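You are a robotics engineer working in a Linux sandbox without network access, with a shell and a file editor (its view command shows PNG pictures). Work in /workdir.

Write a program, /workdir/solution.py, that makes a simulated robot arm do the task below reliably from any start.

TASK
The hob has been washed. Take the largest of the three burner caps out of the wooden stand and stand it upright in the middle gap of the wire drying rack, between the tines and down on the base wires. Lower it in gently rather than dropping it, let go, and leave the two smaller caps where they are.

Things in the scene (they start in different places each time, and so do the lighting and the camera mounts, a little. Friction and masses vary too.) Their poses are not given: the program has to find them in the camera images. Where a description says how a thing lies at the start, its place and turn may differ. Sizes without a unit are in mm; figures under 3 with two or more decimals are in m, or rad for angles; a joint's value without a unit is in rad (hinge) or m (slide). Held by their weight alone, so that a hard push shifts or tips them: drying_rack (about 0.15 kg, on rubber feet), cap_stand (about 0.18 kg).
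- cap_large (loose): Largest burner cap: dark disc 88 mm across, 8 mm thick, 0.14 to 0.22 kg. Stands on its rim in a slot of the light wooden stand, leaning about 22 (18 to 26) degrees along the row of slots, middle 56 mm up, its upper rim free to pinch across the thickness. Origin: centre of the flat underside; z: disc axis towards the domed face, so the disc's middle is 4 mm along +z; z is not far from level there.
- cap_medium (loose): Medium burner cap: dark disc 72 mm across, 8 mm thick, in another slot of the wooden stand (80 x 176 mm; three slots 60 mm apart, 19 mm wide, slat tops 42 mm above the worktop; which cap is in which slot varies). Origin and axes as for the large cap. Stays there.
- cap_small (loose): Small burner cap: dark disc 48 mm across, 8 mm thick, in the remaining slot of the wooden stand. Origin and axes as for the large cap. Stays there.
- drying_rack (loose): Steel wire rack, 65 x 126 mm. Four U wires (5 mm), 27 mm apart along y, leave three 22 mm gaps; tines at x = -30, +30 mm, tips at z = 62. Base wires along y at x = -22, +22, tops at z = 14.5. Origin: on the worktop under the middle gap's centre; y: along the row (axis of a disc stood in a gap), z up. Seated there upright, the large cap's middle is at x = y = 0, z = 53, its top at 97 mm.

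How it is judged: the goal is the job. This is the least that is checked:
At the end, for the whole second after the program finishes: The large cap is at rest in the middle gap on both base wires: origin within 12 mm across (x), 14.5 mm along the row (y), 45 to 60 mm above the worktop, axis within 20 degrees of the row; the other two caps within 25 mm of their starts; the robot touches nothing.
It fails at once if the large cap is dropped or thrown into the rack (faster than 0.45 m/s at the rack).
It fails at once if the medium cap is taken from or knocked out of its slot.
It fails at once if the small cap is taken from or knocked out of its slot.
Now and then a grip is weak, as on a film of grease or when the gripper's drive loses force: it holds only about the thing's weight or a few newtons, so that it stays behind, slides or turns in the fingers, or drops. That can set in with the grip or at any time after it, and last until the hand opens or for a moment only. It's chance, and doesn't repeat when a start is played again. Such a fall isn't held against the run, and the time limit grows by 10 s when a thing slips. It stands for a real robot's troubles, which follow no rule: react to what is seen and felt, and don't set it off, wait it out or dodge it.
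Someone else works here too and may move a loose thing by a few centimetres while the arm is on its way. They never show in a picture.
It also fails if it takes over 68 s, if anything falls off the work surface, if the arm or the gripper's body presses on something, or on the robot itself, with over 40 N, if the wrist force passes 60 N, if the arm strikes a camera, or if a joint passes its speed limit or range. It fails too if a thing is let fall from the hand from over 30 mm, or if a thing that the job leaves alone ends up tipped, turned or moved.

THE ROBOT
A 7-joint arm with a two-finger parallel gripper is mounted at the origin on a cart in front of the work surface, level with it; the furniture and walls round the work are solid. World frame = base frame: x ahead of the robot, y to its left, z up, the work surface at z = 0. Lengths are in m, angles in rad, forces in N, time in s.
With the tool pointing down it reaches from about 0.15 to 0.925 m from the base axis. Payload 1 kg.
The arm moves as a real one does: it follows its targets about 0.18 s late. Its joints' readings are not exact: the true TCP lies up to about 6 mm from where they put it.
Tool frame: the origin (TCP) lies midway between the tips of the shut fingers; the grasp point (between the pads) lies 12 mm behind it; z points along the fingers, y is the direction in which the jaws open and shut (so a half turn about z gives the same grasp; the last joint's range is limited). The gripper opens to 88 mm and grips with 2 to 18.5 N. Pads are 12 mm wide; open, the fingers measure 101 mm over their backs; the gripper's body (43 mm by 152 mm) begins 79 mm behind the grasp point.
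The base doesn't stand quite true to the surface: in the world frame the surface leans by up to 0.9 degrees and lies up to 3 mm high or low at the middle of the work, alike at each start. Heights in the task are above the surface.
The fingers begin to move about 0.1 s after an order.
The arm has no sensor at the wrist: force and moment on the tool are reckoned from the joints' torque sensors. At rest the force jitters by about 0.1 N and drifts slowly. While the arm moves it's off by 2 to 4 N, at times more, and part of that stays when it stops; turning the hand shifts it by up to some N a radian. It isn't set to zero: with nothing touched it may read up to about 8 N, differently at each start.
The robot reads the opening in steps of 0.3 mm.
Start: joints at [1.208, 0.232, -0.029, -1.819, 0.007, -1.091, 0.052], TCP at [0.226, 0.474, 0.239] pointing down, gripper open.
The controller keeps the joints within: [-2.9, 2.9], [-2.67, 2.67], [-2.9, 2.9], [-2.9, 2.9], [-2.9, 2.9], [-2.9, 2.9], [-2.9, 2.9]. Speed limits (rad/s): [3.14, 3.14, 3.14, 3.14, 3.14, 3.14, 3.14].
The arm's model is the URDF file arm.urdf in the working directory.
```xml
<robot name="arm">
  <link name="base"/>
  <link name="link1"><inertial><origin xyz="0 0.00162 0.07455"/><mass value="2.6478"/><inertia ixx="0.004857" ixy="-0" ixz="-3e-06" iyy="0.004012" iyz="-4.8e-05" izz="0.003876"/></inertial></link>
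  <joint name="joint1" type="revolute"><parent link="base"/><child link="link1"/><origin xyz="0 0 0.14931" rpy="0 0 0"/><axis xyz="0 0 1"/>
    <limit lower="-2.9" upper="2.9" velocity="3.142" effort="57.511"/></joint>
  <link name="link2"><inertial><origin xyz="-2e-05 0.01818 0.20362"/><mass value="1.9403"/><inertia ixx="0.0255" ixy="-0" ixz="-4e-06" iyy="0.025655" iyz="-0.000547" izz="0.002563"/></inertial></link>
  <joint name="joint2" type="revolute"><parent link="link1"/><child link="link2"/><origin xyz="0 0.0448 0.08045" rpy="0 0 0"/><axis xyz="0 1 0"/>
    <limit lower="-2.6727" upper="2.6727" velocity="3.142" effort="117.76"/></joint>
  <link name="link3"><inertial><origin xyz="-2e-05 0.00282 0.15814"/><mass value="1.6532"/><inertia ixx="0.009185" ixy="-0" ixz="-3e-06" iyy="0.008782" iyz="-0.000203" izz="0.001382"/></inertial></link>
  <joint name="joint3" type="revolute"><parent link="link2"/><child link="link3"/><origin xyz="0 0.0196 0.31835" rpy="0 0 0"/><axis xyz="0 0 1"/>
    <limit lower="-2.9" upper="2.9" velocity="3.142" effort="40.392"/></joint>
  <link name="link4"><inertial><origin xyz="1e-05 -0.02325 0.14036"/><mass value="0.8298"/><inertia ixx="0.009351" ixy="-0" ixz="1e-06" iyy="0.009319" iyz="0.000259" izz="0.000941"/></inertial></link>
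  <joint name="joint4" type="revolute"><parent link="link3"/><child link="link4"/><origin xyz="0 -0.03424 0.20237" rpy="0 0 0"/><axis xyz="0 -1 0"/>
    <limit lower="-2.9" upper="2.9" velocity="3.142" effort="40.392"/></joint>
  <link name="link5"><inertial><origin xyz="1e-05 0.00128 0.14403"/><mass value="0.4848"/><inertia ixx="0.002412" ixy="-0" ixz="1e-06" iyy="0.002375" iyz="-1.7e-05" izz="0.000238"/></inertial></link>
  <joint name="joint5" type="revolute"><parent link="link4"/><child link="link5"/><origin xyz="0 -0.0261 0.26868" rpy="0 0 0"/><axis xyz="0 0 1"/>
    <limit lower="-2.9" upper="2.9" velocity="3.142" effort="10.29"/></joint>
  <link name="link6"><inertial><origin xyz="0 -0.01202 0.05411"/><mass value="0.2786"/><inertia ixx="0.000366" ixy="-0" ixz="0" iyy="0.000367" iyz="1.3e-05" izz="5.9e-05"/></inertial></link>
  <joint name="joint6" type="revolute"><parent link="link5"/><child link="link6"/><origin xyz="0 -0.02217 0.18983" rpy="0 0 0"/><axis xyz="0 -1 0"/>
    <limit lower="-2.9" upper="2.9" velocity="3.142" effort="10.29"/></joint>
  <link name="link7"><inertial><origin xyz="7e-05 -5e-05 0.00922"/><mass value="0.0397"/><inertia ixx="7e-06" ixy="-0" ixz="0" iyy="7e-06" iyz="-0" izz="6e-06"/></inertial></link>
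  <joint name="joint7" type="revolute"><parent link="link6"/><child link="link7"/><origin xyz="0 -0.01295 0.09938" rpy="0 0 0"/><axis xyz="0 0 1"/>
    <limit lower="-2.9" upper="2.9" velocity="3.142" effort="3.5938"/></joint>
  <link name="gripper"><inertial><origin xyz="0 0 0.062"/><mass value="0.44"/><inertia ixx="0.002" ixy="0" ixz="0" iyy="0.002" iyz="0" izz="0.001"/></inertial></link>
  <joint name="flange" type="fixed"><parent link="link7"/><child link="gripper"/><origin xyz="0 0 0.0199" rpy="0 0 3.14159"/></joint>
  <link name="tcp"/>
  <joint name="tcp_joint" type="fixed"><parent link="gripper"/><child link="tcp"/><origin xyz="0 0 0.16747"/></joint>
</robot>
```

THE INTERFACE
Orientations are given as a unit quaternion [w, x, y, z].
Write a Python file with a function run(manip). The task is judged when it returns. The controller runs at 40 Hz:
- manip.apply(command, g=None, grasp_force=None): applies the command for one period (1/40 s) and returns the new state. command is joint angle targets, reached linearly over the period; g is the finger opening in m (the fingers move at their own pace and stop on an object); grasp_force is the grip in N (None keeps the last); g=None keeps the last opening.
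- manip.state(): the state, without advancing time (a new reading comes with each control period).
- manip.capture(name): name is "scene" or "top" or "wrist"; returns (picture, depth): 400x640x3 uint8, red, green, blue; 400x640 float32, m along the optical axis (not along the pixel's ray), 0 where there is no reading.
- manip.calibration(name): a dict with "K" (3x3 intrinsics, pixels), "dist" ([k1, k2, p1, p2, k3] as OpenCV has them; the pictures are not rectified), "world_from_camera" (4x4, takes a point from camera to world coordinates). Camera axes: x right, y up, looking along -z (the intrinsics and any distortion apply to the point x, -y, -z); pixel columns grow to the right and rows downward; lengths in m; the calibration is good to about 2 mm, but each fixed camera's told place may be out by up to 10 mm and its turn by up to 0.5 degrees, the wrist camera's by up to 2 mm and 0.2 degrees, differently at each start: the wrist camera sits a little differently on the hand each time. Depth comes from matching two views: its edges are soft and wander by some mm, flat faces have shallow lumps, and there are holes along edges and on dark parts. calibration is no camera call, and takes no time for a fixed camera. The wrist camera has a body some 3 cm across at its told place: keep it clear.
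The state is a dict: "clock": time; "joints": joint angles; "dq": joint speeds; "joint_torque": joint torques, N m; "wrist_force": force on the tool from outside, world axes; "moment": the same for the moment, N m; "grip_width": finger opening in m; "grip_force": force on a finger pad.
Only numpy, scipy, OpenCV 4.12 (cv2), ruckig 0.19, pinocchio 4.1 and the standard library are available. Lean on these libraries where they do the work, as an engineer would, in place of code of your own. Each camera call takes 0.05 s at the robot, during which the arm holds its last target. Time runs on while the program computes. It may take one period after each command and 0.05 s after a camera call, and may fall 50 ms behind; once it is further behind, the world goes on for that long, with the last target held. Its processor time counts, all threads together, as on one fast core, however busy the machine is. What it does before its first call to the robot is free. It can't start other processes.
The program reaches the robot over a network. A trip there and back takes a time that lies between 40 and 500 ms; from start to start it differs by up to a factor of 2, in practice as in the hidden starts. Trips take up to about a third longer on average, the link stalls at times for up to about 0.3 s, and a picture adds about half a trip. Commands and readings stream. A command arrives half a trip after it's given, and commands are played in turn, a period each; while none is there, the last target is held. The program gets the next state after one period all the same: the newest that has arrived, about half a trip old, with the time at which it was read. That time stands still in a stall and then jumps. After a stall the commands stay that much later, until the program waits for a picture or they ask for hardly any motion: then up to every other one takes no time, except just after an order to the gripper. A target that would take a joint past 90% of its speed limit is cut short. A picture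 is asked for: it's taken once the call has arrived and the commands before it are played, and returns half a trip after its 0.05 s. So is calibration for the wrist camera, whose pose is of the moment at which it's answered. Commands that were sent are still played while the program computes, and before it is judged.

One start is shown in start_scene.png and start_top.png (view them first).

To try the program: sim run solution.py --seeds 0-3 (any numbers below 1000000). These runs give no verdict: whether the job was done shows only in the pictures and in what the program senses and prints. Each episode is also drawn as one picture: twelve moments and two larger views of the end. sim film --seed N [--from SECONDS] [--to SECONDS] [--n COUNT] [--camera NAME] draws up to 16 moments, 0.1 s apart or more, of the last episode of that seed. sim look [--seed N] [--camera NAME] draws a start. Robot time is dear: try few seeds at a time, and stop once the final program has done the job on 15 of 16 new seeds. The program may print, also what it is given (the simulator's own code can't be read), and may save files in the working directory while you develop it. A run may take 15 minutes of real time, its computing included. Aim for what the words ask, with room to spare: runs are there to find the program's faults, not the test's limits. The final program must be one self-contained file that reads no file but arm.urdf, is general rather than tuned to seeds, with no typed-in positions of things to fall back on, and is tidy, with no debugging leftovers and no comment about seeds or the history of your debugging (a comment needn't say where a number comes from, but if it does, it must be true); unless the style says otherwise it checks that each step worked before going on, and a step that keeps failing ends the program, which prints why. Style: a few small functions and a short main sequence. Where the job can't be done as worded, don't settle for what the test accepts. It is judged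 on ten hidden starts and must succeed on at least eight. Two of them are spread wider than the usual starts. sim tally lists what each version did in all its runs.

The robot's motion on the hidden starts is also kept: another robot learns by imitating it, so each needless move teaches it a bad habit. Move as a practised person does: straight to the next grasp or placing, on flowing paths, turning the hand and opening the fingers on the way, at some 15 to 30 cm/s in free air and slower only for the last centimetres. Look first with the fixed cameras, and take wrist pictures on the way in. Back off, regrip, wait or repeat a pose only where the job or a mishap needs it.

View /workdir/start_scene.png

View /workdir/start_top.png

```bash
cd /workdir; ls -la; sim --help; nproc; python3 -c "import matplotlib; print(matplotlib.__version__)"; python3 --version
```

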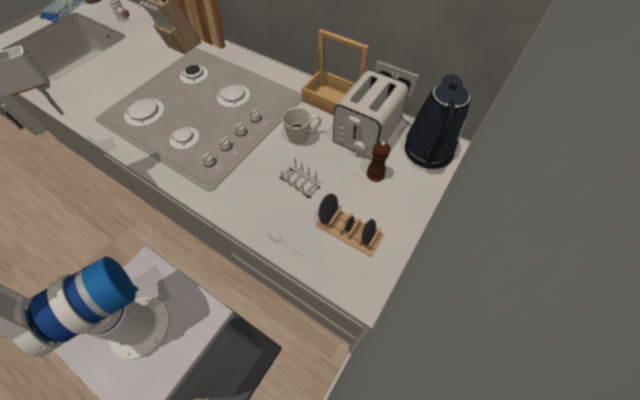

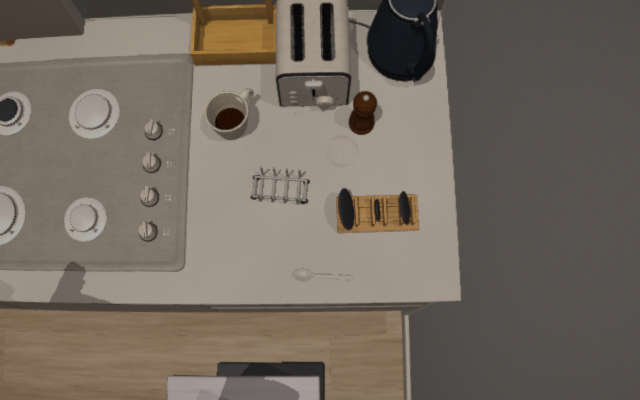

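```text
total 544
drwxr-xr-x  3 agent agent   4096 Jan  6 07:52 .
drwxr-xr-x 23 root  root    4096 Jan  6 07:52 ..
-rw-r--r--  1 agent agent   3444 Jan  1  1970 arm.urdf
drwxr-xr-x  2 agent agent   4096 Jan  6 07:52 pics
-rw-r--r--  1 agent agent 262363 Jan  1  1970 start_scene.png
-rw-r--r--  1 agent agent 272421 Jan  1  1970 start_top.png
usage: sim [-h] {run,look,film,tally} ...

positional arguments:
  {run,look,film,tally}

options:
  -h, --help            show this help message and exit
4
Python 3.13.15
Traceback (most recent call last):
  File "<string>", line 1, in <module>
    import matplotlib; print(matplotlib.__version__)
    ^^^^^^^^^^^^^^^^^
ModuleNotFoundError: No module named 'matplotlib'
```

```bash
cd /workdir; for c in run look film tally; do sim $c --help; done; ls pics; for s in 1 2 3 4 5 6; do sim look --seed $s --camera top; done; sim look --seed 1 --camera wrist; ls pics
```

```text
usage: sim run [-h] [--seeds SEEDS] [--film] program

positional arguments:
  program

options:
  -h, --help     show this help message and exit
  --seeds SEEDS
  --film
usage: sim look [-h] [--seed SEED] [--camera CAMERA]

options:
  -h, --help       show this help message and exit
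  --seed SEED
  --camera CAMERA
usage: sim film [-h] [--seed SEED] [--from START] [--to STOP] [--n N]
                [--camera CAMERA]

options:
  -h, --help       show this help message and exit
  --seed SEED
  --from START
  --to STOP
  --n N
  --camera CAMERA
usage: sim tally [-h] [program]

positional arguments:
  program

options:
  -h, --help  show this help message and exit
picture: /workdir/pics/look_1.png
picture: /workdir/pics/look_2.png
picture: /workdir/pics/look_3.png
picture: /workdir/pics/look_4.png
picture: /workdir/pics/look_5.png
picture: /workdir/pics/look_6.png
picture: /workdir/pics/look_7.png
look_1.png
look_2.png
look_3.png
look_4.png
look_5.png
look_6.png
look_7.png
```

```bash
cd /workdir; python3 -c "
import cv2,numpy as np
im=[cv2.imread(f'pics/look_{i}.png') for i in range(1,8)]
print([i.shape for i in im])
cv2.imwrite('m.png',np.vstack([np.hstack(im[i:i+2]) for i in (0,2,4)]))"
```

View /workdir/m.png

View /workdir/pics/look_7.png

```text
[(400, 640, 3), (400, 640, 3), (400, 640, 3), (400, 640, 3), (400, 640, 3), (400, 640, 3), (400, 640, 3)]
```

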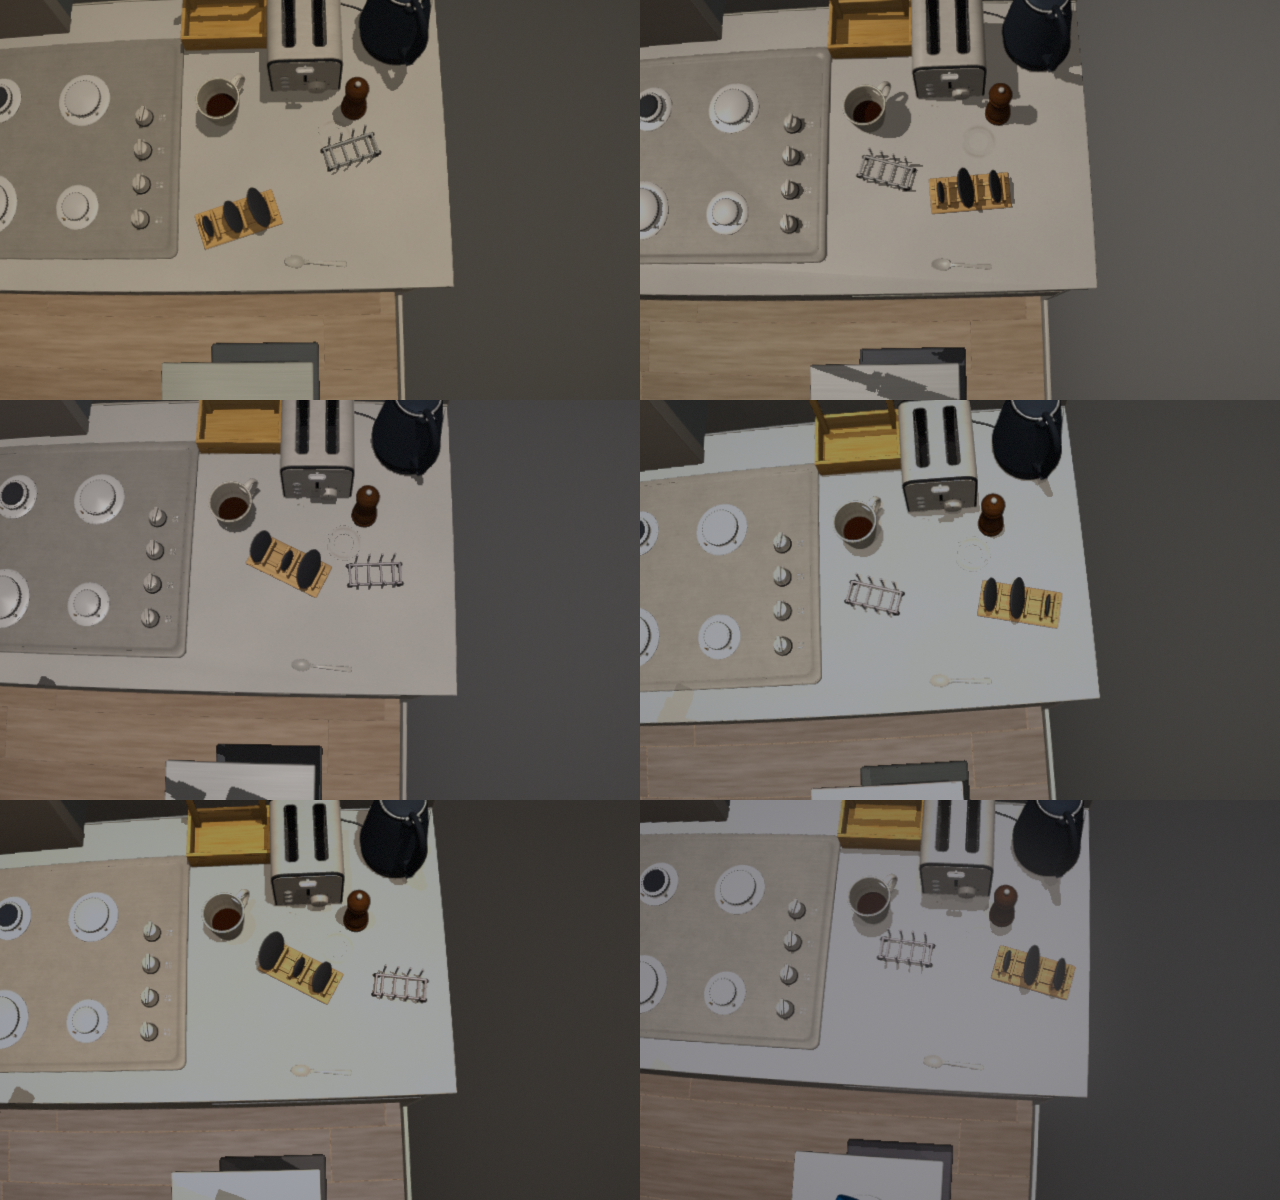

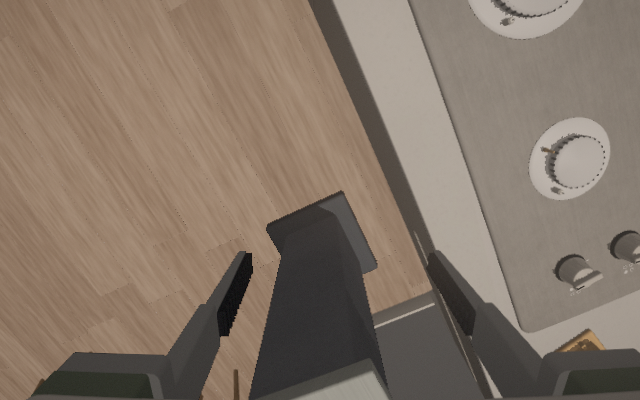

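```bash
cd /workdir; mkdir -p data; cat > grab.py <<'E'
import numpy as np, pickle, time, os
def run(m):
    d={'st':m.state()}
    for n in ('top','scene','wrist'):
        t=m.state()['clock']
        d[n]=(*m.capture(n), m.calibration(n))
        print(n, t, m.state()['clock'])
    k=len(os.listdir('data'))
    pickle.dump(d,open(f'data/s{k}.pkl','wb'))
    np.set_printoptions(precision=4,suppress=True)
    print(k)
    if k==0:
        print(d['st'])
        for n in ('top','scene','wrist'): print(d[n][2])
E
sim run grab.py --seeds 0-5; ls data
```

```text
seed 0: ran (2.13 s)
  peaks (forces smoothed over 0.04 s; joint_speed as a share of its limit): {'wrist_N': 0.01, 'joint_speed': 0.0}
  printed:
    top 0.0 0.1667
    scene 0.1667 0.4167
    wrist 0.4167 0.775
    3
seed 1: ran (2.23 s)
  peaks (forces smoothed over 0.04 s; joint_speed as a share of its limit): {'wrist_N': 0.01, 'joint_speed': 0.0}
  printed:
    top 0.0 0.1833
    scene 0.1833 0.45
    wrist 0.45 0.8583
    2
seed 2: ran (2.03 s)
  peaks (forces smoothed over 0.04 s; joint_speed as a share of its limit): {'wrist_N': 0.01, 'joint_speed': 0.0}
  printed:
    top 0.0 0.2333
    scene 0.2333 0.4083
    wrist 0.4083 0.6917
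    1
seed 3: ran (2.06 s)
  peaks (forces smoothed over 0.04 s; joint_speed as a share of its limit): {'wrist_N': 0.01, 'joint_speed': 0.0}
  printed:
    top 0.0 0.1583
    scene 0.1583 0.375
    wrist 0.375 0.7
    0
    {'clock': 0.0, 'joints': array([ 1.2085,  0.2315, -0.0286, -1.8194,  0.0076, -1.0907,  0.0521]), 'dq': array([ 0.0003,  0.0008, -0.0004, -0.001 , -0.0001, -0.0013, -0.0001]), 'joint_torque': array([  0.4479, -12.3106,   0.011 ,   5.0514,   0.0378,  -0.3389,
            -0.0109]), 'wrist_force': array([1.4784, 0.9845, 2.0726]), 'moment': array([ 0.1272, -0.1504, -0.0288]), 'grip_force': 0.0, 'grip_width': 0.088234}
    {'K': array([[638.8435,   0.    , 316.6189],
           [  0.    , 638.8435, 200.3747],
           [  0.    ,   0.    ,   1.    ]]), 'dist': array([-0.2192,  0.    ,  0.    ,  0.    ,  0.    ]), 'world_from_camera': array([[ 0.0192,  0.981 , -0.1931,  0.233 ],
           [-0.9998,  0.0182, -0.0067, -0.1749],
           [-0.0031,  0.1931,  0.9812,  1.3754],
           [ 0.    ,  0.    ,  0.    ,  1.    ]])}
    {'K': array([[311.5715,   0.    , 318.1747],
           [  0.    , 311.5715, 195.9973],
           [  0.    ,   0.    ,   1.    ]]), 'dist': array([-0.0095,  0.    ,  0.    ,  0.    ,  0.    ]), 'world_from_camera': array([[ 0.6861,  0.6127, -0.3922,  0.1595],
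           [-0.7274,  0.5853, -0.3581, -0.4551],
           [ 0.0101,  0.531 ,  0.8473,  0.7908],
           [ 0.    ,  0.    ,  0.    ,  1.    ]])}
    {'K': array([[324.9552,   0.    , 321.3424],
           [  0.    , 324.9552, 195.719 ],
           [  0.    ,   0.    ,   1.    ]]), 'dist': array([-0.0442,  0.    ,  0.    ,  0.    ,  0.    ]), 'world_from_camera': array([[ 0.9023,  0.4122,  0.1265,  0.2515],
           [-0.4311,  0.8626,  0.2646,  0.5492],
           [-0.0001, -0.2933,  0.956 ,  0.3869],
           [ 0.    ,  0.    ,  0.    ,  1.    ]])}
seed 4: ran (2.07 s)
  peaks (forces smoothed over 0.04 s; joint_speed as a share of its limit): {'wrist_N': 0.01, 'joint_speed': 0.0}
  printed:
    top 0.0 0.1667
    scene 0.1667 0.3667
    wrist 0.3667 0.6917
    4
seed 5: ran (2.09 s)
  peaks (forces smoothed over 0.04 s; joint_speed as a share of its limit): {'wrist_N': 0.01, 'joint_speed': 0.0}
  printed:
    top 0.0 0.1167
    scene 0.1167 0.4833
    wrist 0.4833 0.7417
    5
6 run
s0.pkl
s1.pkl
s2.pkl
s3.pkl
s4.pkl
s5.pkl
```

```bash
cd /workdir; cat > u.py <<'E'
import numpy as np, cv2, pickle, pinocchio as pin
np.set_printoptions(precision=4,suppress=True,linewidth=160)
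def cloud(depth,cal):
    v,u=np.mgrid[:400,:640]
    n=cv2.undistortPoints(np.stack([u,v],-1).reshape(-1,1,2).astype(np.float32),cal['K'],cal['dist']).reshape(400,640,2)
    p=np.dstack([n[...,0]*depth,-n[...,1]*depth,-depth]);T=cal['world_from_camera']
    return p@T[:3,:3].T+T[:3,3]
def hm(depth,cal,lo=-.02,hi=.12):
    z=cloud(depth,cal)[...,2]
    c=cv2.applyColorMap(np.uint8(np.clip((z-lo)/(hi-lo),0,1)*255),cv2.COLORMAP_TURBO);c[depth==0]=0
    return c
E
python3 -c "
from u import *
rows=[]
for k in (0,3):
  d=pickle.load(open(f'data/s{k}.pkl','rb'))
  for n,sl in (('top',np.s_[90:270,180:460]),('scene',np.s_[120:300,200:480])):
    im,de,cal=d[n]
    rows.append(cv2.resize(np.hstack([im[...,::-1][sl],hm(de,cal)[sl]]),None,fx=2.5,fy=2.5,interpolation=cv2.INTER_NEAREST))
cv2.imwrite('m.png',np.vstack(rows))
M=pin.buildModelFromUrdf('arm.urdf');D=M.createData()
for k in range(6):
  d=pickle.load(open(f'data/s{k}.pkl','rb'))
  pin.framesForwardKinematics(M,D,d['st']['joints']);T=D.oMf[M.getFrameId('tcp')].homogeneous
  if k==0: print(T)
  print((np.linalg.inv(T)@d['wrist'][2]['world_from_camera'])[:3], d['top'][2]['world_from_camera'][:3,3], d['scene'][2]['world_from_camera'][:3,3])
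d=pickle.load(open(f'data/s0.pkl','rb'))
cv2.imwrite('m2.png',np.vstack([np.hstack([d[n][0][...,::-1],hm(*d[n][1:],-.05,.45)]) for n in ('top','scene','wrist')]))
"
```

View /workdir/m.png

View /workdir/m2.png

```text
[[ 0.4311  0.9023 -0.0001  0.2263]
 [ 0.9023 -0.4311  0.0001  0.4738]
 [ 0.0001 -0.0002 -1.      0.2385]
 [ 0.      0.      0.      1.    ]]
[[ 0.      0.956   0.2933  0.079 ]
 [ 1.      0.     -0.0001 -0.0098]
 [-0.0001  0.2933 -0.956  -0.1484]] [ 0.233  -0.1749  1.3754] [ 0.1595 -0.4551  0.7908]
[[-0.      0.956   0.2933  0.079 ]
 [ 1.      0.     -0.0001 -0.0098]
 [-0.0001  0.2933 -0.956  -0.1484]] [ 0.2183 -0.1748  1.3814] [ 0.1486 -0.4677  0.7862]
[[-0.      0.956   0.2933  0.079 ]
 [ 1.      0.     -0.0001 -0.0098]
 [-0.0001  0.2933 -0.956  -0.1484]] [ 0.2284 -0.1652  1.3481] [ 0.1724 -0.451   0.7804]
[[ 0.      0.956   0.2933  0.079 ]
 [ 1.      0.     -0.0001 -0.0098]
 [-0.0001  0.2933 -0.956  -0.1484]] [ 0.2336 -0.156   1.3558] [ 0.1545 -0.4706  0.7815]
[[-0.      0.956   0.2933  0.079 ]
 [ 1.      0.     -0.0001 -0.0098]
 [-0.0001  0.2933 -0.956  -0.1484]] [ 0.2314 -0.1675  1.3429] [ 0.1656 -0.4456  0.8057]
[[-0.      0.956   0.2933  0.079 ]
 [ 1.      0.     -0.0001 -0.0098]
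 [-0.0001  0.2933 -0.956  -0.1484]] [ 0.2072 -0.1682  1.3742] [ 0.1633 -0.4404  0.7813]
```

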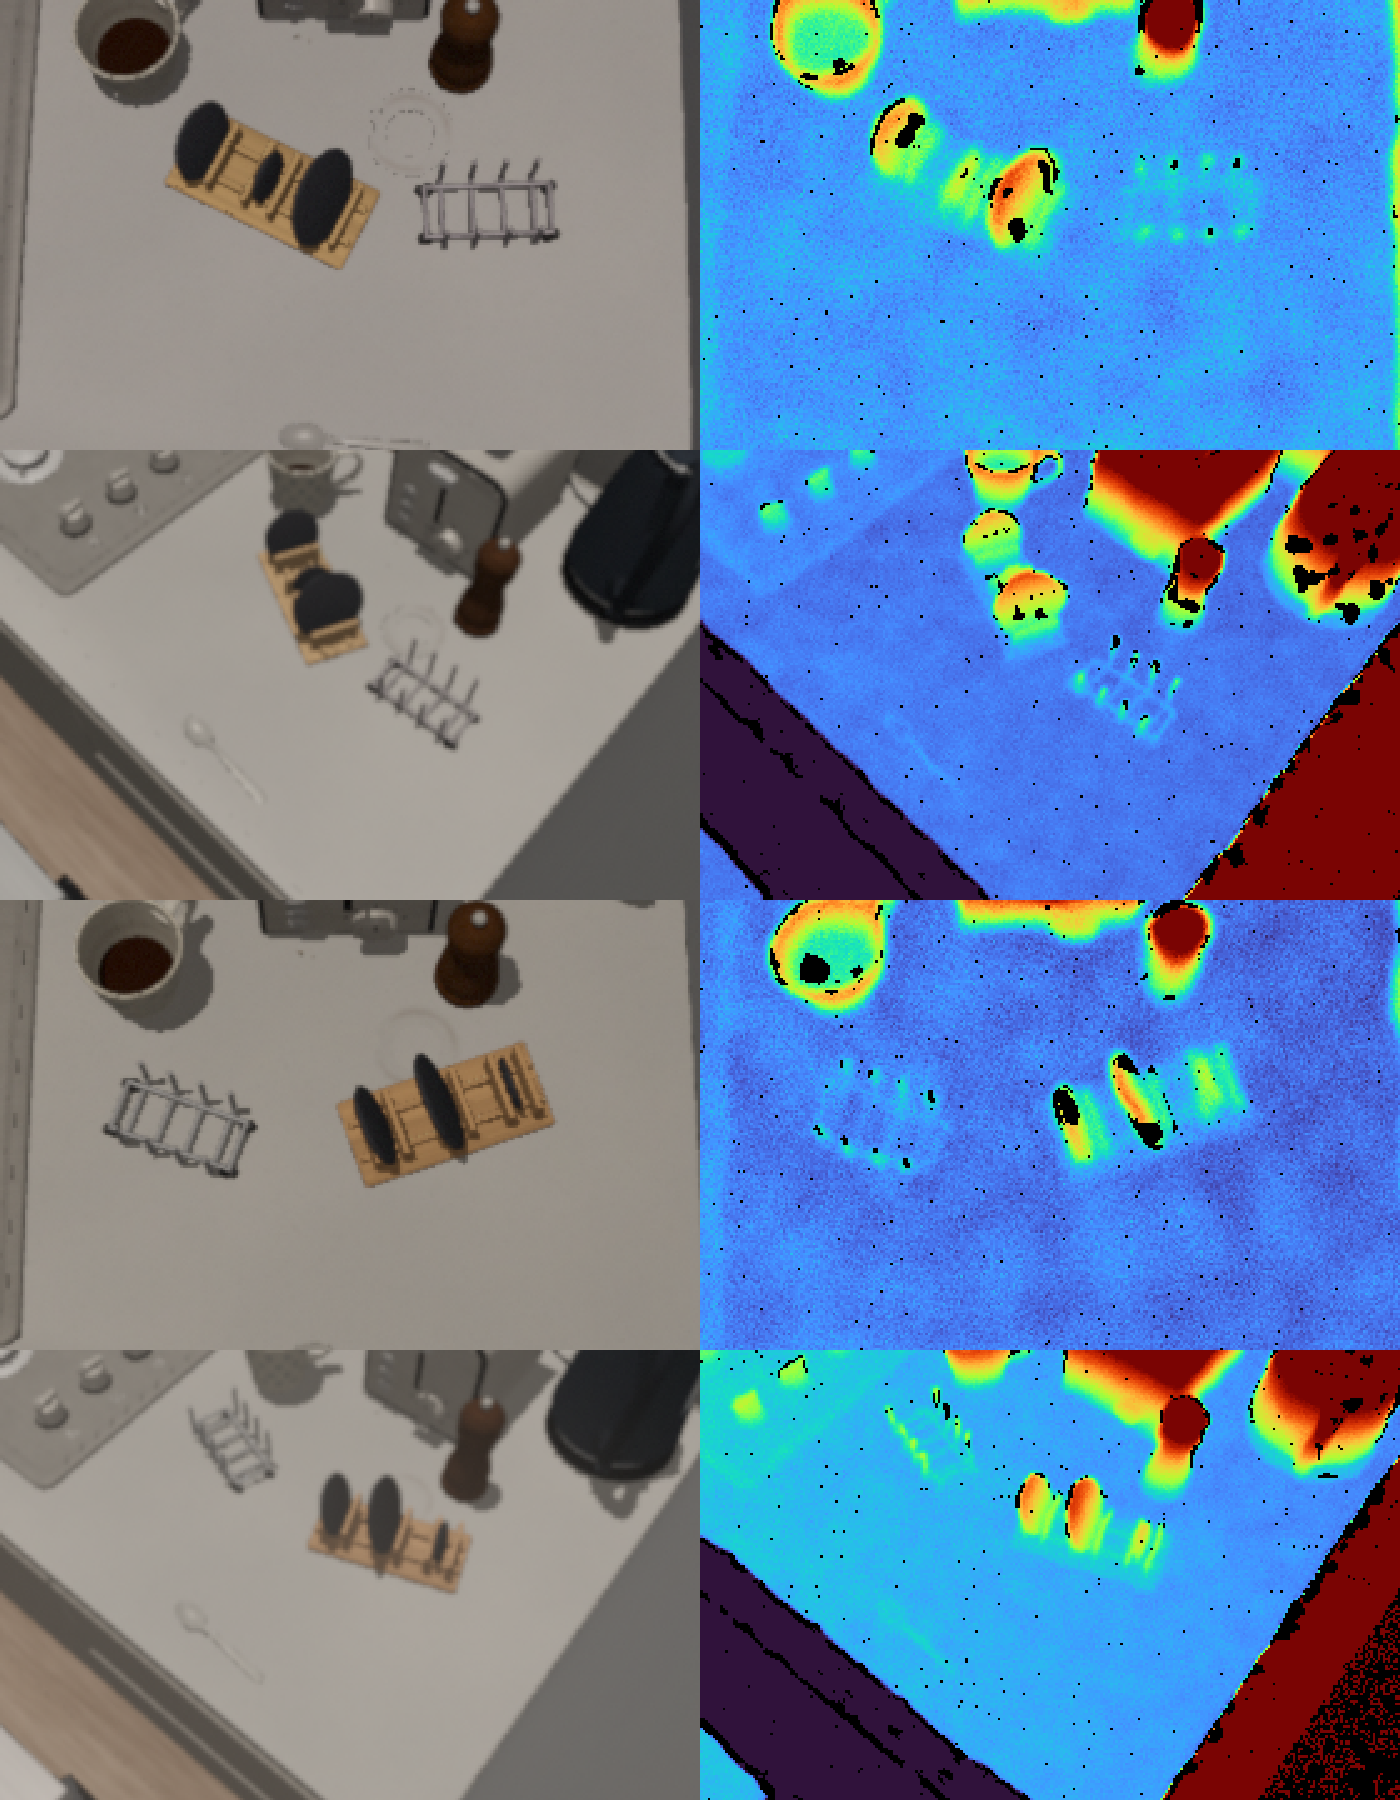

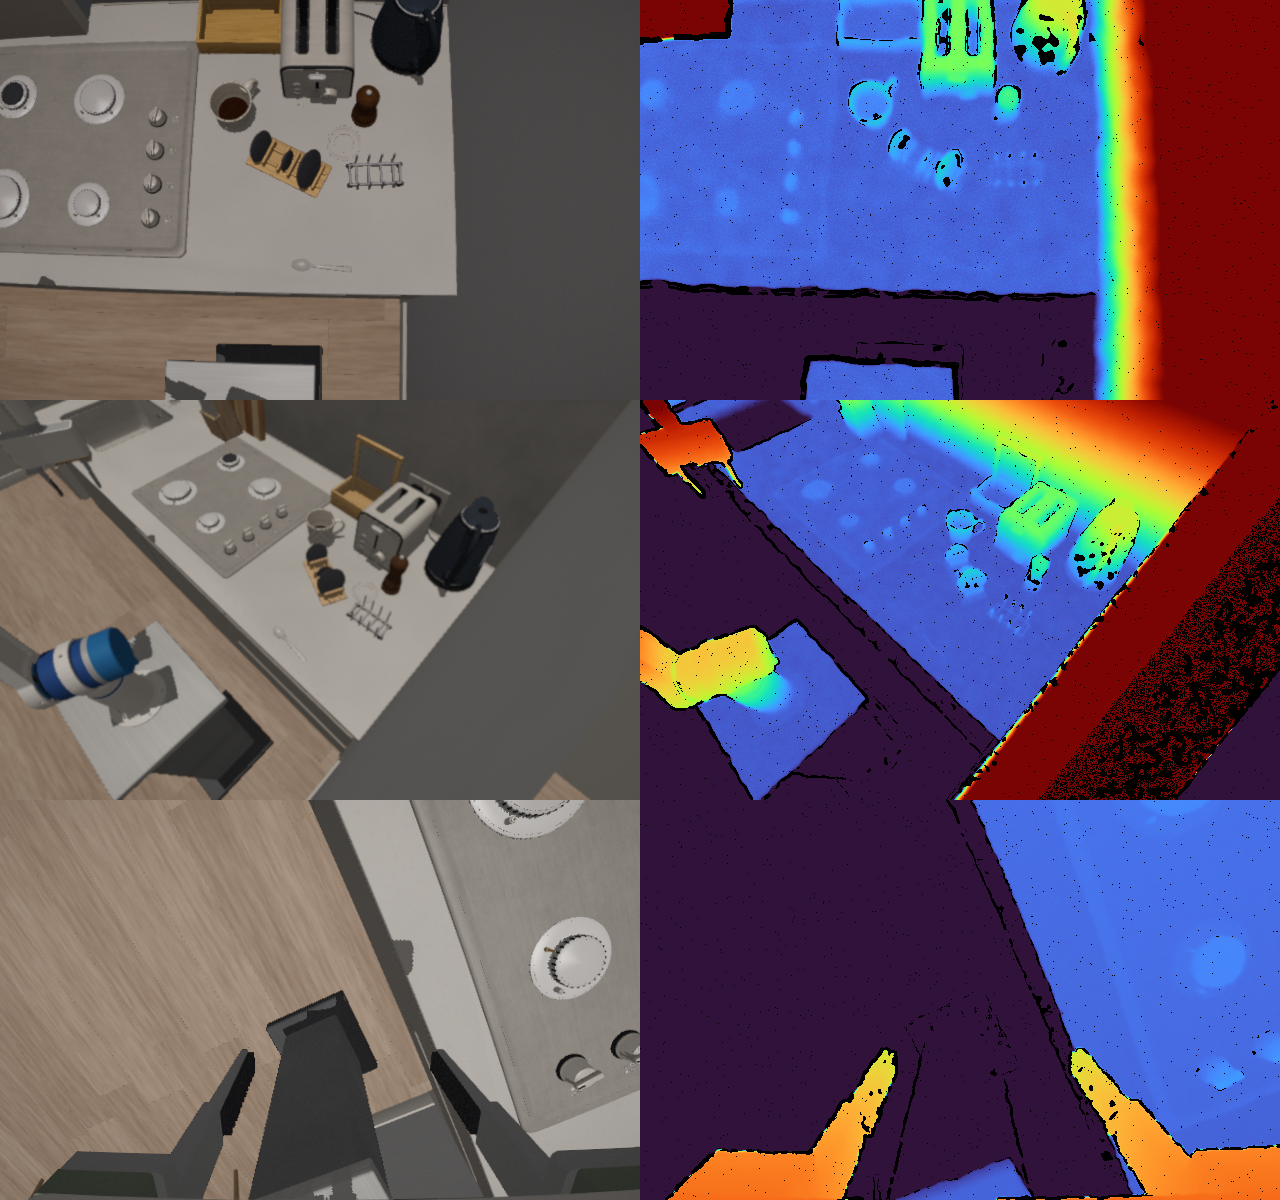

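```bash
cd /workdir; python3 -c "
from u import *
out=[]
for k in range(6):
  d=pickle.load(open(f'data/s{k}.pkl','rb'))
  im,de,cal=d['top']
  X,Y=np.meshgrid(np.arange(.8,.2,-.001),np.arange(.1,-.5,-.001),indexing='ij')
  P=np.dstack([X,Y,0*X+.01]).reshape(-1,3);T=cal['world_from_camera']
  p=((P-T[:3,3])@T[:3,:3])*[1,-1,-1]
  uv=cv2.projectPoints(p,np.zeros(3),np.zeros(3),cal['K'],cal['dist'])[0].reshape(*X.shape,2).astype('f4')
  o=cv2.remap(im[...,::-1].copy(),uv,None,cv2.INTER_CUBIC)
  for i in range(0,600,100):
    cv2.putText(o,f'{.8-i/1000:.1f}',(0,i+5),0,.4,(0,0,255));cv2.putText(o,f'{.1-i/1000:.1f}',(i-10,595),0,.4,(0,0,255))
    for j in range(0,600,100): cv2.circle(o,(i,j),1,(0,0,255),-1)
  out.append(o)
  C=cloud(de,cal);ok=de>0
  w=C[ok&(C[...,2]>.2)&(C[...,1]<-.38)&(C[...,0]<.55)&(C[...,0]>.3)]
  pm=C[ok&(C[...,2]>.12)&(C[...,1]<-.22)&(C[...,1]>-.35)&(C[...,0]<.66)&(C[...,0]>.5)]
  to=C[ok&(C[...,2]>.12)&(C[...,1]<-.1)&(C[...,1]>-.2)&(C[...,0]<.8)&(C[...,0]>.5)]
  print('wall',np.percentile(w[:,1],[5,50,95]),'mill',np.percentile(pm,[2,98],axis=0).ravel(),'toaster',np.percentile(to,[2,98],axis=0).ravel())
cv2.imwrite('m.png',np.vstack([np.hstack(out[:3]),np.hstack(out[3:])]))
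"
```

View /workdir/m.png

```text
Traceback (most recent call last):
  File "<string>", line 20, in <module>
    print('wall',np.percentile(w[:,1],[5,50,95]),'mill',np.percentile(pm,[2,98],axis=0).ravel(),'toaster',np.percentile(to,[2,98],axis=0).ravel())
                                                        ~~~~~~~~~~~~~^^^^^^^^^^^^^^^^^^
IndexError: index -1 is out of bounds for axis 0 with size 0
```

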